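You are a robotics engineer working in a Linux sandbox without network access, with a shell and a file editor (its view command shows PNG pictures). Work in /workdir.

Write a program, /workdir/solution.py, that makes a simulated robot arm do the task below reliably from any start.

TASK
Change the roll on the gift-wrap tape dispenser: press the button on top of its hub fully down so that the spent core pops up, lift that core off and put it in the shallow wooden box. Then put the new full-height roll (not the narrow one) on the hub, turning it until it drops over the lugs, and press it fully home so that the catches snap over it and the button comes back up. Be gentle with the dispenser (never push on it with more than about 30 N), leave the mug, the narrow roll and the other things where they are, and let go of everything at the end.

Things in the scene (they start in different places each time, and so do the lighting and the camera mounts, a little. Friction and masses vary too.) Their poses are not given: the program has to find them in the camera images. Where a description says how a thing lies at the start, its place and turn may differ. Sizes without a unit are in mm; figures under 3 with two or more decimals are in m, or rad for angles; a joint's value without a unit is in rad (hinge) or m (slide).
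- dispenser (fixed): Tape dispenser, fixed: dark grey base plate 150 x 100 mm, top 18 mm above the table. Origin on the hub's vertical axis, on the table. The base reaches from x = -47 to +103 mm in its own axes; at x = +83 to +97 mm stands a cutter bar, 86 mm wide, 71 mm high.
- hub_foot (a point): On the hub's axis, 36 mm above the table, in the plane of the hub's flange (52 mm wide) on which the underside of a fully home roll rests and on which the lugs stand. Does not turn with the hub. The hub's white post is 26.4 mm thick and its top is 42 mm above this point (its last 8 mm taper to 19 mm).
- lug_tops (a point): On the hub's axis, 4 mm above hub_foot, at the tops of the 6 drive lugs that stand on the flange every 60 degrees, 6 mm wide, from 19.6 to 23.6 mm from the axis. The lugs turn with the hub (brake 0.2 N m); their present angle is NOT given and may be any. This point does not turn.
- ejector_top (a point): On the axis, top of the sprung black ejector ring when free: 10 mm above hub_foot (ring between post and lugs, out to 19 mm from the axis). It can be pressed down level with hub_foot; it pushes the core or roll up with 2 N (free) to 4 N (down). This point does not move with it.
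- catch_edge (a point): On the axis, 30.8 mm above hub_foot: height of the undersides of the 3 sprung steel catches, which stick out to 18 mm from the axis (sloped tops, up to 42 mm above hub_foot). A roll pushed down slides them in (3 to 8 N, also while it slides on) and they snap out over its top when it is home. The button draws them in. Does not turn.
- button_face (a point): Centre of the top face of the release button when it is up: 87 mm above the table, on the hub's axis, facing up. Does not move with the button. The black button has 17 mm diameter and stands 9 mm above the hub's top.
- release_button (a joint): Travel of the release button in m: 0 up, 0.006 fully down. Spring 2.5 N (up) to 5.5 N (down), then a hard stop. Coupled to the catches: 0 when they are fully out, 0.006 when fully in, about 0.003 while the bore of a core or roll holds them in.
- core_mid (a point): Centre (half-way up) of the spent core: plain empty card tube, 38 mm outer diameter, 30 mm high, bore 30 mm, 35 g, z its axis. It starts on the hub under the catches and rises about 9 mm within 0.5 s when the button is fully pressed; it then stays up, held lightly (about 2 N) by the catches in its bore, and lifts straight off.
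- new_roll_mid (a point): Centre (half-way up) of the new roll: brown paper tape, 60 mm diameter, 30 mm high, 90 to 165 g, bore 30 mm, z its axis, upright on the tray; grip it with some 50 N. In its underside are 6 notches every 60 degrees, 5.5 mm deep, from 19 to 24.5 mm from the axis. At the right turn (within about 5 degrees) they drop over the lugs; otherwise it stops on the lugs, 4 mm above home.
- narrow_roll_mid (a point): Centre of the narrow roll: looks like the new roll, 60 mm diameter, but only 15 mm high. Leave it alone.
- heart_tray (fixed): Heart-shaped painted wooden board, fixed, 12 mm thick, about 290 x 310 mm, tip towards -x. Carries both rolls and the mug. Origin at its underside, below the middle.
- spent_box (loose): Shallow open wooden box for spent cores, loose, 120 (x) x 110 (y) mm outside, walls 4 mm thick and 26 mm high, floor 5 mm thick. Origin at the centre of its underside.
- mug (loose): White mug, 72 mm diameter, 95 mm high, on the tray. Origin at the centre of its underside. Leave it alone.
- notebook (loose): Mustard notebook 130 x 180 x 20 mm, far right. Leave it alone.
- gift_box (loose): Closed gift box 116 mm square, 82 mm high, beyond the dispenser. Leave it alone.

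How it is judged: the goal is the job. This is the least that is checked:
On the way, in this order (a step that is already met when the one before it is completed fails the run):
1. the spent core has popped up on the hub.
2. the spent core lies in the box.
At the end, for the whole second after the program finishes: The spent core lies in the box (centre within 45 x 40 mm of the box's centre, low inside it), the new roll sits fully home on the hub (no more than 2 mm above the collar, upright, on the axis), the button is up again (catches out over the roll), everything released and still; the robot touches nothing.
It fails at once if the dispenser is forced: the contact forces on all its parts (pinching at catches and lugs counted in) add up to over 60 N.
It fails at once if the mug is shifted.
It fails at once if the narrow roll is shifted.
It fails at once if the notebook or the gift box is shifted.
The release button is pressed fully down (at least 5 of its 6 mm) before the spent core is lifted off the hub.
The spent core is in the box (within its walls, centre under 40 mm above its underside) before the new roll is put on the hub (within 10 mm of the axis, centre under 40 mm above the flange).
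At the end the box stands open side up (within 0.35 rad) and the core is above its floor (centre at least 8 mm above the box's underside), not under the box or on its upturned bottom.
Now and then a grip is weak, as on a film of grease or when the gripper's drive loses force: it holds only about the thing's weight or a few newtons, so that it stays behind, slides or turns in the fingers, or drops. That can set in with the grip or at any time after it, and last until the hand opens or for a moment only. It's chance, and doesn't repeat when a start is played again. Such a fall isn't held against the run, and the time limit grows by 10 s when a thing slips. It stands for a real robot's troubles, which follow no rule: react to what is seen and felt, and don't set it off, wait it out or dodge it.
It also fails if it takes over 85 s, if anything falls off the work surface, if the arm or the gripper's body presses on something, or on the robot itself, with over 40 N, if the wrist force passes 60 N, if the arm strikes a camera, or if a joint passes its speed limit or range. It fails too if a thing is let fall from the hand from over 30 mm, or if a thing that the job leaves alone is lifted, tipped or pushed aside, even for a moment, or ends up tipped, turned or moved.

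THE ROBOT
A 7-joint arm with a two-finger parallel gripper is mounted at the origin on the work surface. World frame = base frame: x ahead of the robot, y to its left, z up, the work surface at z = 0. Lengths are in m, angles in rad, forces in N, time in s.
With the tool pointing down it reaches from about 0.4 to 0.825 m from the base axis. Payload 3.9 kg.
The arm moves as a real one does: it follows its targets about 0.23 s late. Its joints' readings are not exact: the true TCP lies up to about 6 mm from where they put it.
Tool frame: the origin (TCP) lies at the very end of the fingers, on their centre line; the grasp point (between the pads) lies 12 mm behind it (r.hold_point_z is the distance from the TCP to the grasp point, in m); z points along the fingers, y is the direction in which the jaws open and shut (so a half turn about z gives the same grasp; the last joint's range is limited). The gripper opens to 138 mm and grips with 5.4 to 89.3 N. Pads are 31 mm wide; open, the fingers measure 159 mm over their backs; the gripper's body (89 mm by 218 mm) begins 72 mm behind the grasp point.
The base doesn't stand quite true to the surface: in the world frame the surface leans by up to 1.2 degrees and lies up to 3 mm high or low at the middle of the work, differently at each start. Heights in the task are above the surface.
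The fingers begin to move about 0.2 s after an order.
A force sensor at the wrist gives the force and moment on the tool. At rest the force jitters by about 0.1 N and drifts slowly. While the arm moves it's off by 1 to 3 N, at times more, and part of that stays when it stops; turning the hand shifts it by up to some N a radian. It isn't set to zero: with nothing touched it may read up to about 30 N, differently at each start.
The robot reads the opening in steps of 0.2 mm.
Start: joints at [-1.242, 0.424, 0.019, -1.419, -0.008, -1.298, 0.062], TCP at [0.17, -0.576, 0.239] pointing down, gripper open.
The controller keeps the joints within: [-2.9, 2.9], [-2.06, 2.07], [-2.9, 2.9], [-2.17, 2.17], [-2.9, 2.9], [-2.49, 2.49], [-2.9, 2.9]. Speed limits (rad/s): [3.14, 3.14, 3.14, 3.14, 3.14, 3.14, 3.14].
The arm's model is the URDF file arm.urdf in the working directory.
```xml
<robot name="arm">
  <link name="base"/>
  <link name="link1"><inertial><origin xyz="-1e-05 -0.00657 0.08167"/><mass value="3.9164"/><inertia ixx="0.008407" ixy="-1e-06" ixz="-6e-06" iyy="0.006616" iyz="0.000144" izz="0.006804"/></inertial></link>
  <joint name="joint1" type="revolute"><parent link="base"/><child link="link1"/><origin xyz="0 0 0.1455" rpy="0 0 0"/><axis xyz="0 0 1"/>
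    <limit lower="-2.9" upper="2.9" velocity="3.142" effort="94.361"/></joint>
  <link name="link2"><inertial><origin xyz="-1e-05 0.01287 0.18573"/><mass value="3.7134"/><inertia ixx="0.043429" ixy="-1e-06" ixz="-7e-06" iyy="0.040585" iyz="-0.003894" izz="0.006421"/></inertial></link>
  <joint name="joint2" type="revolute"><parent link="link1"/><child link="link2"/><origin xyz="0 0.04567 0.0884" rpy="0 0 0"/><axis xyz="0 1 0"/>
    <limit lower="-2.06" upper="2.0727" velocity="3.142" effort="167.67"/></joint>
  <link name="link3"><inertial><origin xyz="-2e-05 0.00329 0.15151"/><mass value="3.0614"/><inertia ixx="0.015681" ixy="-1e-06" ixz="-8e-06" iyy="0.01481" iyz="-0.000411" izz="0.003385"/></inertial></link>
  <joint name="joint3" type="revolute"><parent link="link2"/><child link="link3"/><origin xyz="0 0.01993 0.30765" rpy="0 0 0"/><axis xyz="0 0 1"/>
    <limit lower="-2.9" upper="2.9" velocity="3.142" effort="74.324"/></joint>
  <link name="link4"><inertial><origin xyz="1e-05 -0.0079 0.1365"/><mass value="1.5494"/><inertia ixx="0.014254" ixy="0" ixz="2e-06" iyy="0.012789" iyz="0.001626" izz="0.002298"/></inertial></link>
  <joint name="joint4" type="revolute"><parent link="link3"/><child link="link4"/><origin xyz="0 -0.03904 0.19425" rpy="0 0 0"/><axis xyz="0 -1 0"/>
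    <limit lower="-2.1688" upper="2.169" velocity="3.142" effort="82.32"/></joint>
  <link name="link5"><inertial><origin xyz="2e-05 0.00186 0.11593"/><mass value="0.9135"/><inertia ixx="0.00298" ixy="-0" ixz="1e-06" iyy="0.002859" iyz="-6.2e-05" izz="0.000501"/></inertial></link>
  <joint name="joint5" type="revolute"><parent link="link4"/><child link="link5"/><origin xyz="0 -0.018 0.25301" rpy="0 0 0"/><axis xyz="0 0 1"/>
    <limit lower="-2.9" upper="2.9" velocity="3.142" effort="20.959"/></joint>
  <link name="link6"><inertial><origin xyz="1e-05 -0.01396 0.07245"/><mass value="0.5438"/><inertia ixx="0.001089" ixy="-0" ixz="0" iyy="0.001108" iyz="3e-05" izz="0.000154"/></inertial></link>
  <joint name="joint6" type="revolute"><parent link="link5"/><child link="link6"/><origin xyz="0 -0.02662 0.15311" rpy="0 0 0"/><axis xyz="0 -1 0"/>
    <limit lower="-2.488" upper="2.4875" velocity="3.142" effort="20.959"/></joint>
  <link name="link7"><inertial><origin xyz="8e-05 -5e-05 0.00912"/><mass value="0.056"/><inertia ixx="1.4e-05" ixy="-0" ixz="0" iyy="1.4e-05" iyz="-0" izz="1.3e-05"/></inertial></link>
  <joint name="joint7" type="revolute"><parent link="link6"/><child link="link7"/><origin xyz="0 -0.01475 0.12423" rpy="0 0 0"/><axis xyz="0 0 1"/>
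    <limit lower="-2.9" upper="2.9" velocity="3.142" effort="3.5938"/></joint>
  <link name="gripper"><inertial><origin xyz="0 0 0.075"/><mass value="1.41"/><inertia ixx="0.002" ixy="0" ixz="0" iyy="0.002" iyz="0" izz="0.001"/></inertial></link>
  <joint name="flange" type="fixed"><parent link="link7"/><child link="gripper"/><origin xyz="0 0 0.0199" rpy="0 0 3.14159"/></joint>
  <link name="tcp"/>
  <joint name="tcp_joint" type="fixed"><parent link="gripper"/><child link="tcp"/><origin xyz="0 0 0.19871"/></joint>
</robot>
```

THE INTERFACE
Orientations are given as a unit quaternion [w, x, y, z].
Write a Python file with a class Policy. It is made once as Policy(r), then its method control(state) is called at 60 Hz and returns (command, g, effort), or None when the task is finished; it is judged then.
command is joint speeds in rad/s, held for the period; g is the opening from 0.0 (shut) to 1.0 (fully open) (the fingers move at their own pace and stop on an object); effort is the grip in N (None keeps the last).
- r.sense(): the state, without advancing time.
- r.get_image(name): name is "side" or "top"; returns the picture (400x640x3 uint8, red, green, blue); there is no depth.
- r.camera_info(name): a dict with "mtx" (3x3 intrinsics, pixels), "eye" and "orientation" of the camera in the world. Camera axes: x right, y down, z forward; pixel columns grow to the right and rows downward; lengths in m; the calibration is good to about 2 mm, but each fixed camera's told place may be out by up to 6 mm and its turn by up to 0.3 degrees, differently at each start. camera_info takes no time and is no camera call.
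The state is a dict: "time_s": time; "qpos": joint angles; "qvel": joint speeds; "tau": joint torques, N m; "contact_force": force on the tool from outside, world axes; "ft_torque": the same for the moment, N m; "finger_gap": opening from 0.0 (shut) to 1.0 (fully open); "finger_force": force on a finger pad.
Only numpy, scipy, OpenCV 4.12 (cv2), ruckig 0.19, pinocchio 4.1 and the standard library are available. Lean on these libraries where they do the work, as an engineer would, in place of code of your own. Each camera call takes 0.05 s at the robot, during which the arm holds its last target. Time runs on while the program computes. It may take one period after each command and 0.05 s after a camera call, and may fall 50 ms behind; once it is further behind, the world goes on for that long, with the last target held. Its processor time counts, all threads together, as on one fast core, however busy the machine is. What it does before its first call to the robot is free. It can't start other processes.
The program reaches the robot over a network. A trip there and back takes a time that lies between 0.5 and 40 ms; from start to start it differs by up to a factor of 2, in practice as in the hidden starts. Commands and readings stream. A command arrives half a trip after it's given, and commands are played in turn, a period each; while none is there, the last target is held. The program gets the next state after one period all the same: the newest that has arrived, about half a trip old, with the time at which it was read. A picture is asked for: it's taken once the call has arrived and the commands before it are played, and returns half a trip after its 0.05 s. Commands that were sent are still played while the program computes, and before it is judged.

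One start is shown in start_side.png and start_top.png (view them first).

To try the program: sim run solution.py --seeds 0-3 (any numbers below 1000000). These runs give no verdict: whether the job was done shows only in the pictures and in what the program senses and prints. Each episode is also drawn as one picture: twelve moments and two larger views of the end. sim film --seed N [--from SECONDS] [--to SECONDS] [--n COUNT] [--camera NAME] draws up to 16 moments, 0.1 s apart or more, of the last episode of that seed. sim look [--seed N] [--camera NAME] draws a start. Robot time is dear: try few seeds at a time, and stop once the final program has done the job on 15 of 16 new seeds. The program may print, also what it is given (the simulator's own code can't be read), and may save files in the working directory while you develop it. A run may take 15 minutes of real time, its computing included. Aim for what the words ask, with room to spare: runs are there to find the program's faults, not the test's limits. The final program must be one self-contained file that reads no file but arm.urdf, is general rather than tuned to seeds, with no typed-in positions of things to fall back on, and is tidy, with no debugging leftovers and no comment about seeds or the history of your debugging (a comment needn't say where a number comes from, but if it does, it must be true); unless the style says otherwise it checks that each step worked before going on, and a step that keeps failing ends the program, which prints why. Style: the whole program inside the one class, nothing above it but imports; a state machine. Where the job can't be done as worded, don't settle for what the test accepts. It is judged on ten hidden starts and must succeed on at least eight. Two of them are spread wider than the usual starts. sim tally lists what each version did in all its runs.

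View /workdir/start_side.png

View /workdir/start_top.png

```bash
cd /workdir; ls -la; sim --help; sim run --help; sim look --help; sim film --help; nproc; python3 -V
```

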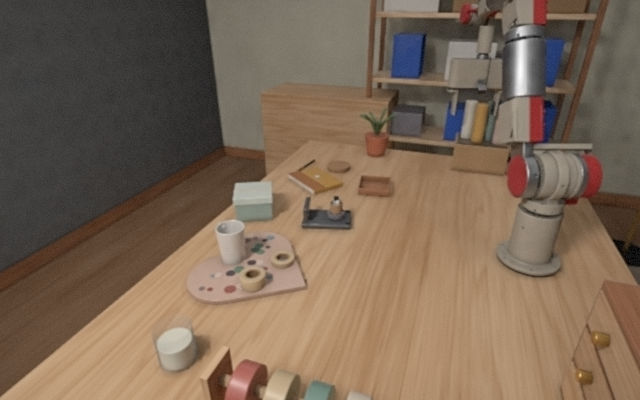

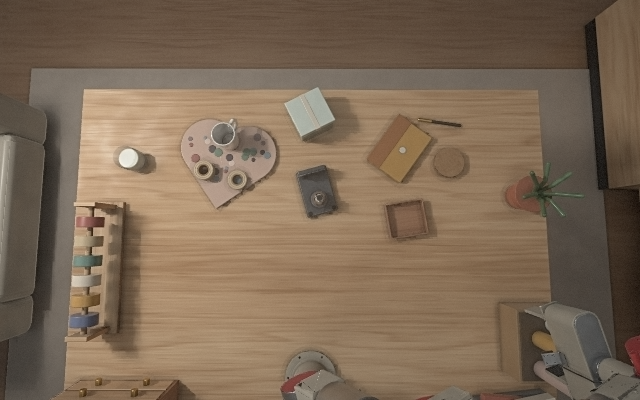

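```text
total 672
drwxr-xr-x  3 agent agent   4096 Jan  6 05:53 .
drwxr-xr-x 23 root  root    4096 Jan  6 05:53 ..
-rw-r--r--  1 agent agent   3475 Jan  1  1970 arm.urdf
drwxr-xr-x  2 agent agent   4096 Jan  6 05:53 pics
-rw-r--r--  1 agent agent 341358 Jan  1  1970 start_side.png
-rw-r--r--  1 agent agent 324425 Jan  1  1970 start_top.png
usage: sim [-h] {run,look,film,tally} ...

positional arguments:
  {run,look,film,tally}

options:
  -h, --help            show this help message and exit
usage: sim run [-h] [--seeds SEEDS] [--film] program

positional arguments:
  program

options:
  -h, --help     show this help message and exit
  --seeds SEEDS
  --film
usage: sim look [-h] [--seed SEED] [--camera CAMERA]

options:
  -h, --help       show this help message and exit
  --seed SEED
  --camera CAMERA
usage: sim film [-h] [--seed SEED] [--from START] [--to STOP] [--n N]
                [--camera CAMERA]

options:
  -h, --help       show this help message and exit
  --seed SEED
  --from START
  --to STOP
  --n N
  --camera CAMERA
4
Python 3.13.15
```

```bash
cd /workdir; cat arm.urdf | head -5; mkdir -p data; cat > grab.py <<'E'
import numpy as np, cv2, pickle, time, os
class Policy:
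    def __init__(s,r):
        s.r=r; s.n=0
    def control(s,st):
        r=s.r
        d={}
        for c in ('top','side'):
            d[c]=[r.get_image(c) for i in range(4)]
            d[c+'_info']=r.camera_info(c)
        d['st']=st
        k=int(time.time()*1000)
        pickle.dump(d,open(f'data/g_{k}.pkl','wb'))
        print(k,d['top_info'],d['side_info'],st,r.hold_point_z,[a for a in dir(r) if a[0]!='_'])
        return None
E
time sim run grab.py --seeds 0-1; ls data pics; sim tally
```

```text
<robot name="arm">
  <link name="base"/>
  <link name="link1"><inertial><origin xyz="-1e-05 -0.00657 0.08167"/><mass value="3.9164"/><inertia ixx="0.008407" ixy="-1e-06" ixz="-6e-06" iyy="0.006616" iyz="0.000144" izz="0.006804"/></inertial></link>
  <joint name="joint1" type="revolute"><parent link="base"/><child link="link1"/><origin xyz="0 0 0.1455" rpy="0 0 0"/><axis xyz="0 0 1"/>
    <limit lower="-2.9" upper="2.9" velocity="3.142" effort="94.361"/></joint>
seed 0: ran (1.76 s)
  peaks (forces smoothed over 0.04 s; joint_speed as a share of its limit): {'wrist_N': 0.55, 'joint_speed': 0.01}
  printed:
    1799214810007 {'mtx': array([[379.94098432,   0.        , 316.54846826],
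           [  0.        , 379.94098432, 190.5274232 ],
           [  0.        ,   0.        ,   1.        ]]), 'eye': array([ 0.44499654, -0.03562413,  1.21543814]), 'orientation': array([ 0.0432423 , -0.70317852,  0.70872621, -0.03711116])} {'mtx': array([[385.61720539,   0.        , 327.30590236],
           [  0.        , 385.61720539, 196.62367666],
           [  0.        ,   0.        ,   1.        ]]), 'eye': array([0.25095242, 0.93928559, 0.61095654]), 'orientation': array([ 0.07969212, -0.14523898,  0.84325142, -0.51135295])} {'time_s': 0.0, 'qpos': array([-1.23773531,  0.43366559,  0.0261393 , -1.42049197, -0.00512747,
           -1.29604183,  0.05909796]), 'qvel': array([ 0.00213159, -0.01202687, -0.0021225 ,  0.01115642, -0.00221768,
            0.00549853,  0.00027361]), 'tau': array([-8.79447367e-01, -2.76788091e+01, -9.83735304e-01,  2.05389723e+01,
           -1.01429260e+00, -2.81259022e-02,  1.71077661e-02]), 'contact_force': array([ 2.70879716,  5.09097983, -8.52003405]), 'ft_torque': array([ 0.16819683, -0.01072301,  0.04529986]), 'finger_force': 0.0, 'finger_gap': 1.0003924989097253} 0.0115 ['PlanningError', 'camera_info', 'get_image', 'hold_point_z', 'sense']
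seed 1: ran (1.78 s)
  peaks (forces smoothed over 0.04 s; joint_speed as a share of its limit): {'wrist_N': 2.67, 'joint_speed': 0.01}
  printed:
    1799214810027 {'mtx': array([[379.94098432,   0.        , 316.54846826],
           [  0.        , 379.94098432, 190.5274232 ],
           [  0.        ,   0.        ,   1.        ]]), 'eye': array([ 0.44753116, -0.01016651,  1.23596007]), 'orientation': array([ 0.03798357, -0.69893665,  0.71318825, -0.03751441])} {'mtx': array([[385.61720539,   0.        , 327.30590236],
           [  0.        , 385.61720539, 196.62367666],
           [  0.        ,   0.        ,   1.        ]]), 'eye': array([0.26047974, 0.96102852, 0.61589641]), 'orientation': array([ 0.08093951, -0.13102051,  0.84613077, -0.51024028])} {'time_s': 0.0, 'qpos': array([-1.24635787,  0.43344217,  0.02588958, -1.42749558, -0.00551703,
           -1.29412547,  0.06405797]), 'qvel': array([ 0.01445866, -0.03255238, -0.00766942,  0.02882176, -0.00944141,
           -0.00225796, -0.01087288]), 'tau': array([ 5.79894729e-01, -2.79636040e+01, -5.45569027e-01,  1.20714917e+01,
           -7.42747275e-01, -1.12565439e-01,  1.70841682e-02]), 'contact_force': array([ 0.72626887, -4.93560715, -2.19922458]), 'ft_torque': array([ 0.01361892, -0.01176021,  0.01517761]), 'finger_force': 0.0, 'finger_gap': 1.0003924989097253} 0.0115 ['PlanningError', 'camera_info', 'get_image', 'hold_point_z', 'sense']
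2 run
data:
g_1799214810007.pkl
g_1799214810027.pkl

pics:
version 1, grab.py: 2 runs, on seeds 0-1; peak wrist force 3 N, highest fall 0 mm, largest shift of a thing to be left alone 0 mm
The program as it stands hasn't run.

real	0m8.441s
user	0m0.046s
sys	0m0.011s
```

```bash
cd /workdir; sim run grab.py --seeds 2-15 | grep -c ran; sim look --seed 3; ls pics data; cat > v.py <<'E'
import pickle,glob,cv2,numpy as np
fs=sorted(glob.glob('data/g_*.pkl'))
T=[];S=[]
for f in fs:
    d=pickle.load(open(f,'rb'))
    t=np.mean(d['top'],0).astype(np.uint8)[...,::-1]; s=np.mean(d['side'],0).astype(np.uint8)[...,::-1]
    T.append(t[60:280,140:500]); S.append(s[130:350,120:480])
    print(np.std(np.array(d['top'],float),0).mean(), d['top_info']['eye'],d['side_info']['eye'])
def g(L,n): return np.vstack([np.hstack(L[i:i+n]) for i in range(0,len(L),n)])
cv2.imwrite('T.png',g(T,4)); cv2.imwrite('S.png',g(S,4))
cv2.imwrite('Z.png',np.vstack([cv2.resize(T[0][20:200],None,fx=4,fy=4,interpolation=cv2.INTER_CUBIC),cv2.resize(S[0][20:200],None,fx=4,fy=4,interpolation=cv2.INTER_CUBIC)]))
E
python3 v.py
```

View /workdir/T.png

View /workdir/S.png

View /workdir/Z.png

```text
14
picture: /workdir/pics/look_1.png
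data:
g_1799214810007.pkl
g_1799214810027.pkl
g_1799214832131.pkl
g_1799214832136.pkl
g_1799214832263.pkl
g_1799214832410.pkl
g_1799214840983.pkl
g_1799214841472.pkl
g_1799214841547.pkl
g_1799214841983.pkl
g_1799214850268.pkl
g_1799214850624.pkl
g_1799214850982.pkl
g_1799214851165.pkl
g_1799214857482.pkl
g_1799214859581.pkl

pics:
look_1.png
1.3340942503526918 [ 0.44499654 -0.03562413  1.21543814] [0.25095242 0.93928559 0.61095654]
1.345698787355636 [ 0.44753116 -0.01016651  1.23596007] [0.26047974 0.96102852 0.61589641]
1.4474427417416107 [ 0.43414162 -0.01175488  1.23834873] [0.24434278 0.95541551 0.64548517]
1.3699379952257855 [ 0.42696087 -0.01848927  1.23526364] [0.21845378 0.96644938 0.5947221 ]
1.4151967698726435 [ 0.43747689 -0.0207234   1.22425153] [0.23357242 0.94630315 0.63324668]
1.3628695176468317 [ 0.4427003  -0.02024826  1.24189688] [0.2733397  0.93543229 0.62960703]
1.367320555253651 [ 0.41245568 -0.04072804  1.21770898] [0.22645256 0.93161506 0.63164285]
1.4654977185449212 [ 0.48171527 -0.02995243  1.23110302] [0.2596852  0.94444405 0.62096168]
1.4346190421886769 [ 4.67585670e-01 -1.00999231e-03  1.23026488e+00] [0.26977683 0.94873884 0.6363518 ]
1.3333168558384276 [ 0.45409916 -0.00336575  1.23946781] [0.27216926 0.96697273 0.61645566]
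1.432537734533879 [ 0.48081786 -0.03068648  1.24694421] [0.27656729 0.95999637 0.64945025]
1.323156009859742 [ 0.42437793 -0.01151246  1.24074496] [0.25257146 0.94810115 0.6286437 ]
1.3823790994061467 [ 0.47578867 -0.02116106  1.24187056] [0.24463109 0.94906257 0.63725419]
1.3208805959519916 [0.43053419 0.0068532  1.22658443] [0.22554738 0.97082305 0.61737185]
1.42153403434235 [ 0.44686467 -0.00274575  1.23026629] [0.23634012 0.94744226 0.60528627]
1.4611818837487311 [ 0.43006136 -0.0265326   1.23622762] [0.24327013 0.94792428 0.63883483]
```

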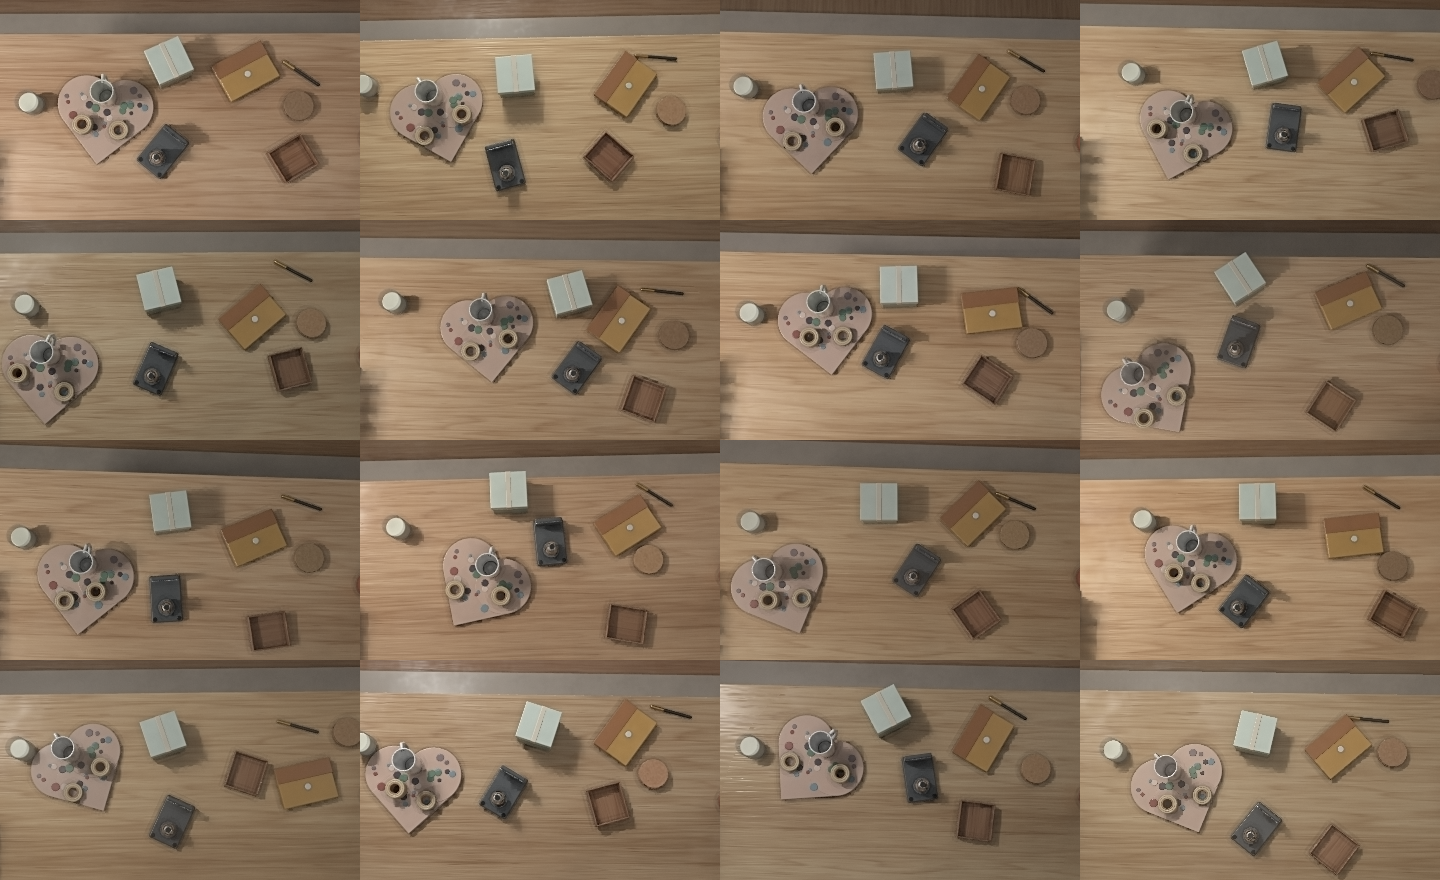

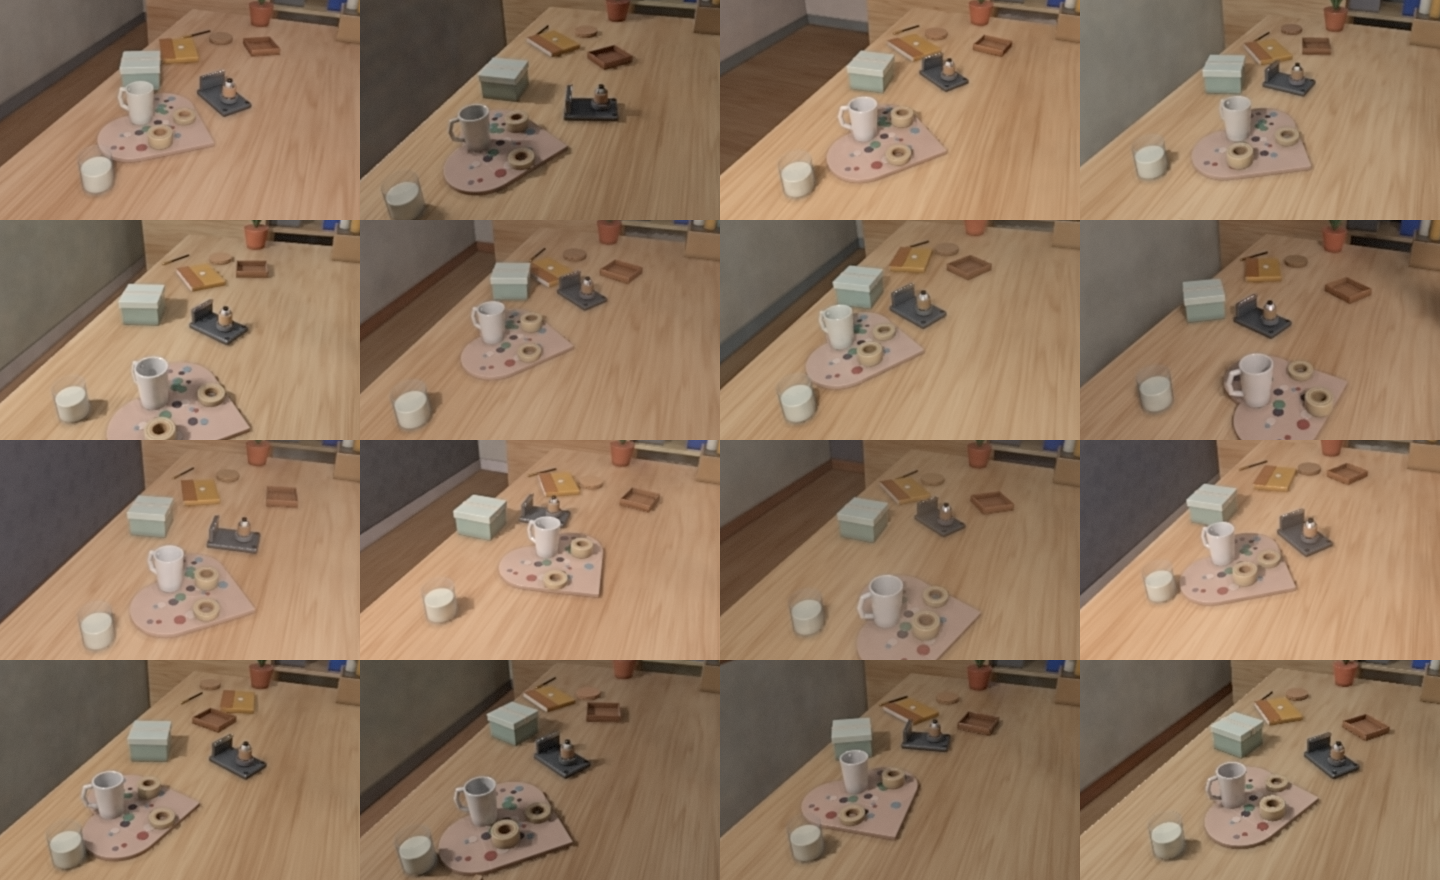

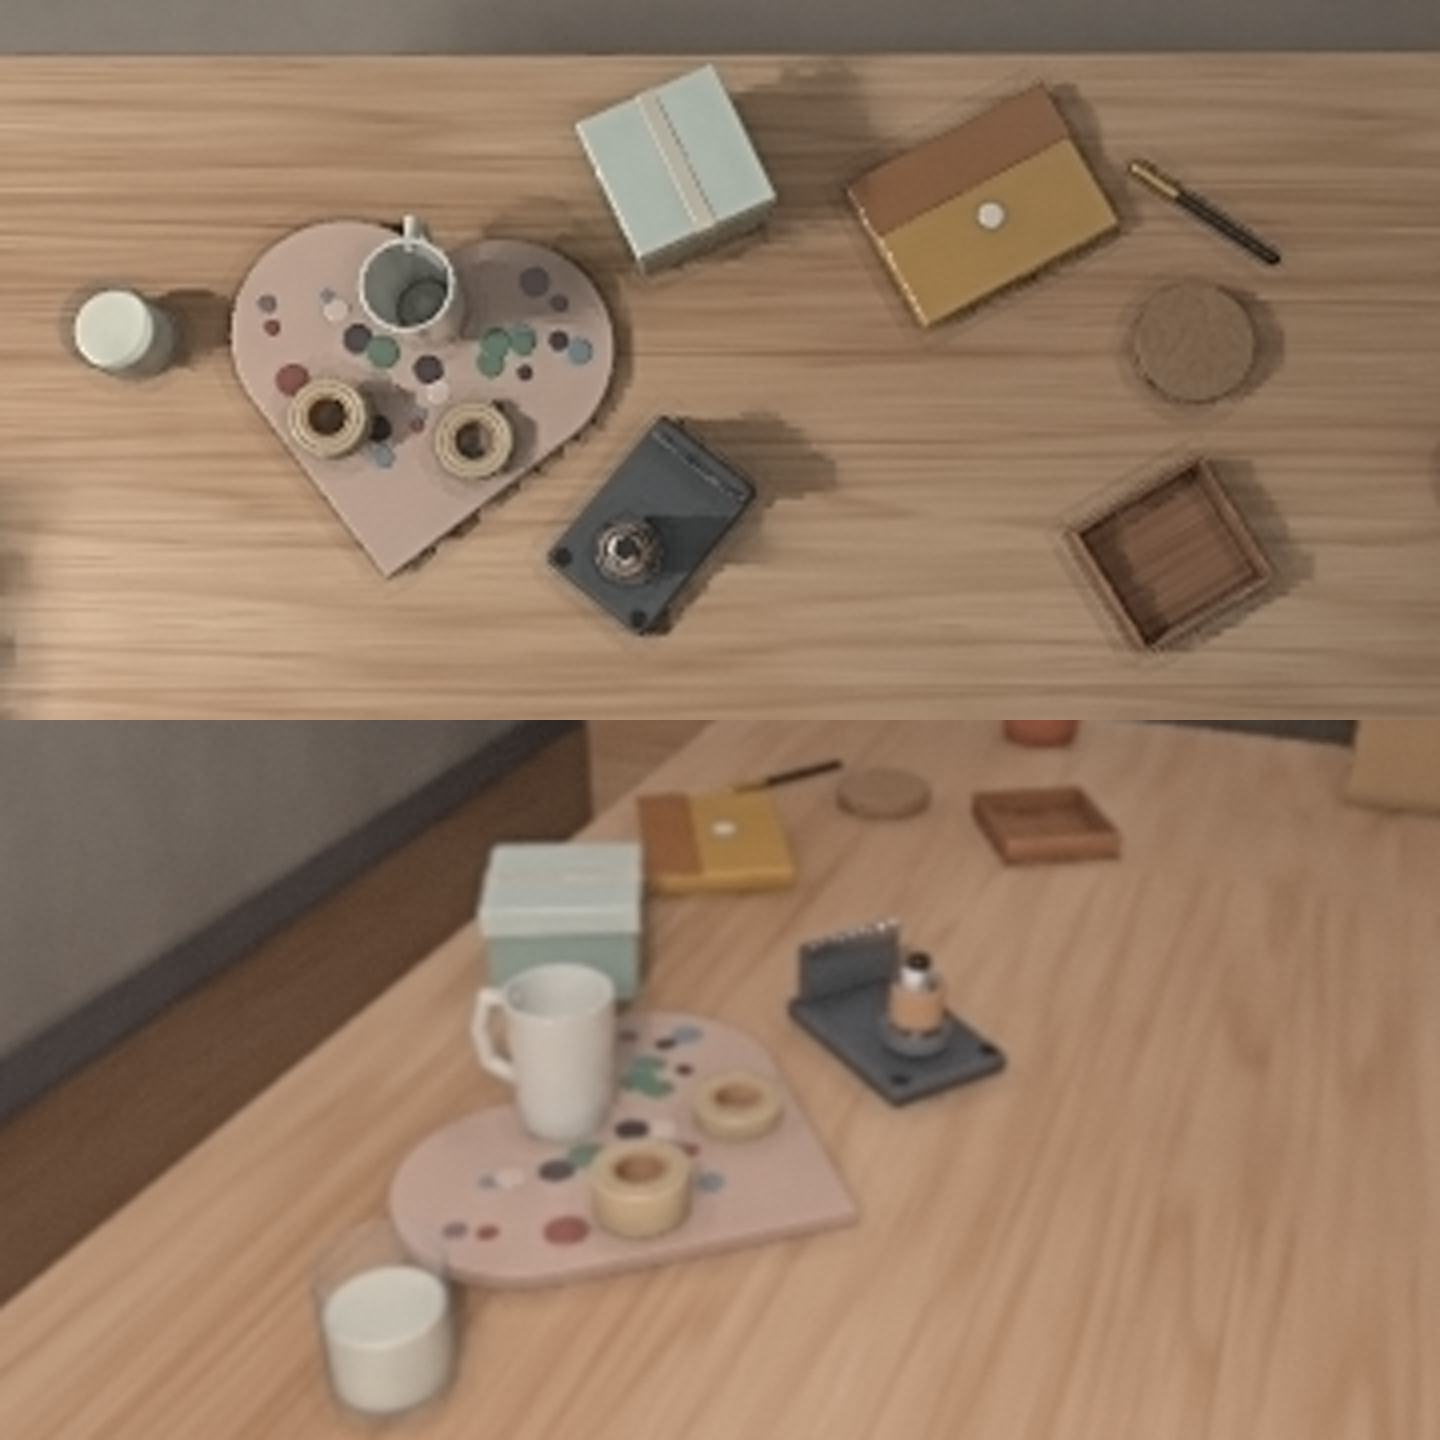

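```bash
cd /workdir; cat > v2.py <<'E'
import pickle,glob,cv2,numpy as np
from scipy.spatial.transform import Rotation as R
fs=sorted(glob.glob('data/g_*.pkl'))
def ortho(img,info,z,res=0.002):
    Rm=R.from_quat(info['orientation'],scalar_first=True).as_matrix()
    X,Y=np.meshgrid(np.arange(0.9,0.3,-res),np.arange(0.65,-0.55,-res),indexing='ij')
    P=(np.stack([X,Y,X*0+z],-1)-info['eye'])@Rm@info['mtx'].T
    return cv2.remap(img,(P[...,0]/P[...,2]).astype('f4'),(P[...,1]/P[...,2]).astype('f4'),cv2.INTER_CUBIC)
rows=[]
for f in [fs[i] for i in (0,1,4,7,9,10)]:
    d=pickle.load(open(f,'rb'))
    t=np.mean(d['top'],0).astype('f4')
    o=ortho(t,d['top_info'],0.03)
    l=np.log(o.clip(3)); 
    a=l[...,0]-l[...,1]; b=l[...,1]-l[...,2]
    ch=[o[...,::-1]]+[np.repeat(x[...,None],3,2) for x in (a*500,(b-0.6*a)*700+80)]
    rows.append(np.hstack(ch))
cv2.imwrite('T.png',np.vstack(rows).clip(0,255).astype('u1'))
rows=[]
for f in [fs[i] for i in (0,1,4,7,9,10)]:
    d=pickle.load(open(f,'rb'))
    o=cv2.resize(np.mean(d['side'],0).astype('f4')[160:360,120:460],None,fx=1.7,fy=1.7)
    l=np.log(o.clip(3)); 
    a=l[...,0]-l[...,1]; b=l[...,1]-l[...,2]
    ch=[o[...,::-1]]+[np.repeat(x[...,None],3,2) for x in (a*500,(b-0.6*a)*700+80)]
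    rows.append(np.hstack(ch))
cv2.imwrite('S.png',np.vstack(rows).clip(0,255).astype('u1'))
E
python3 v2.py
```

View /workdir/T.png

View /workdir/S.png

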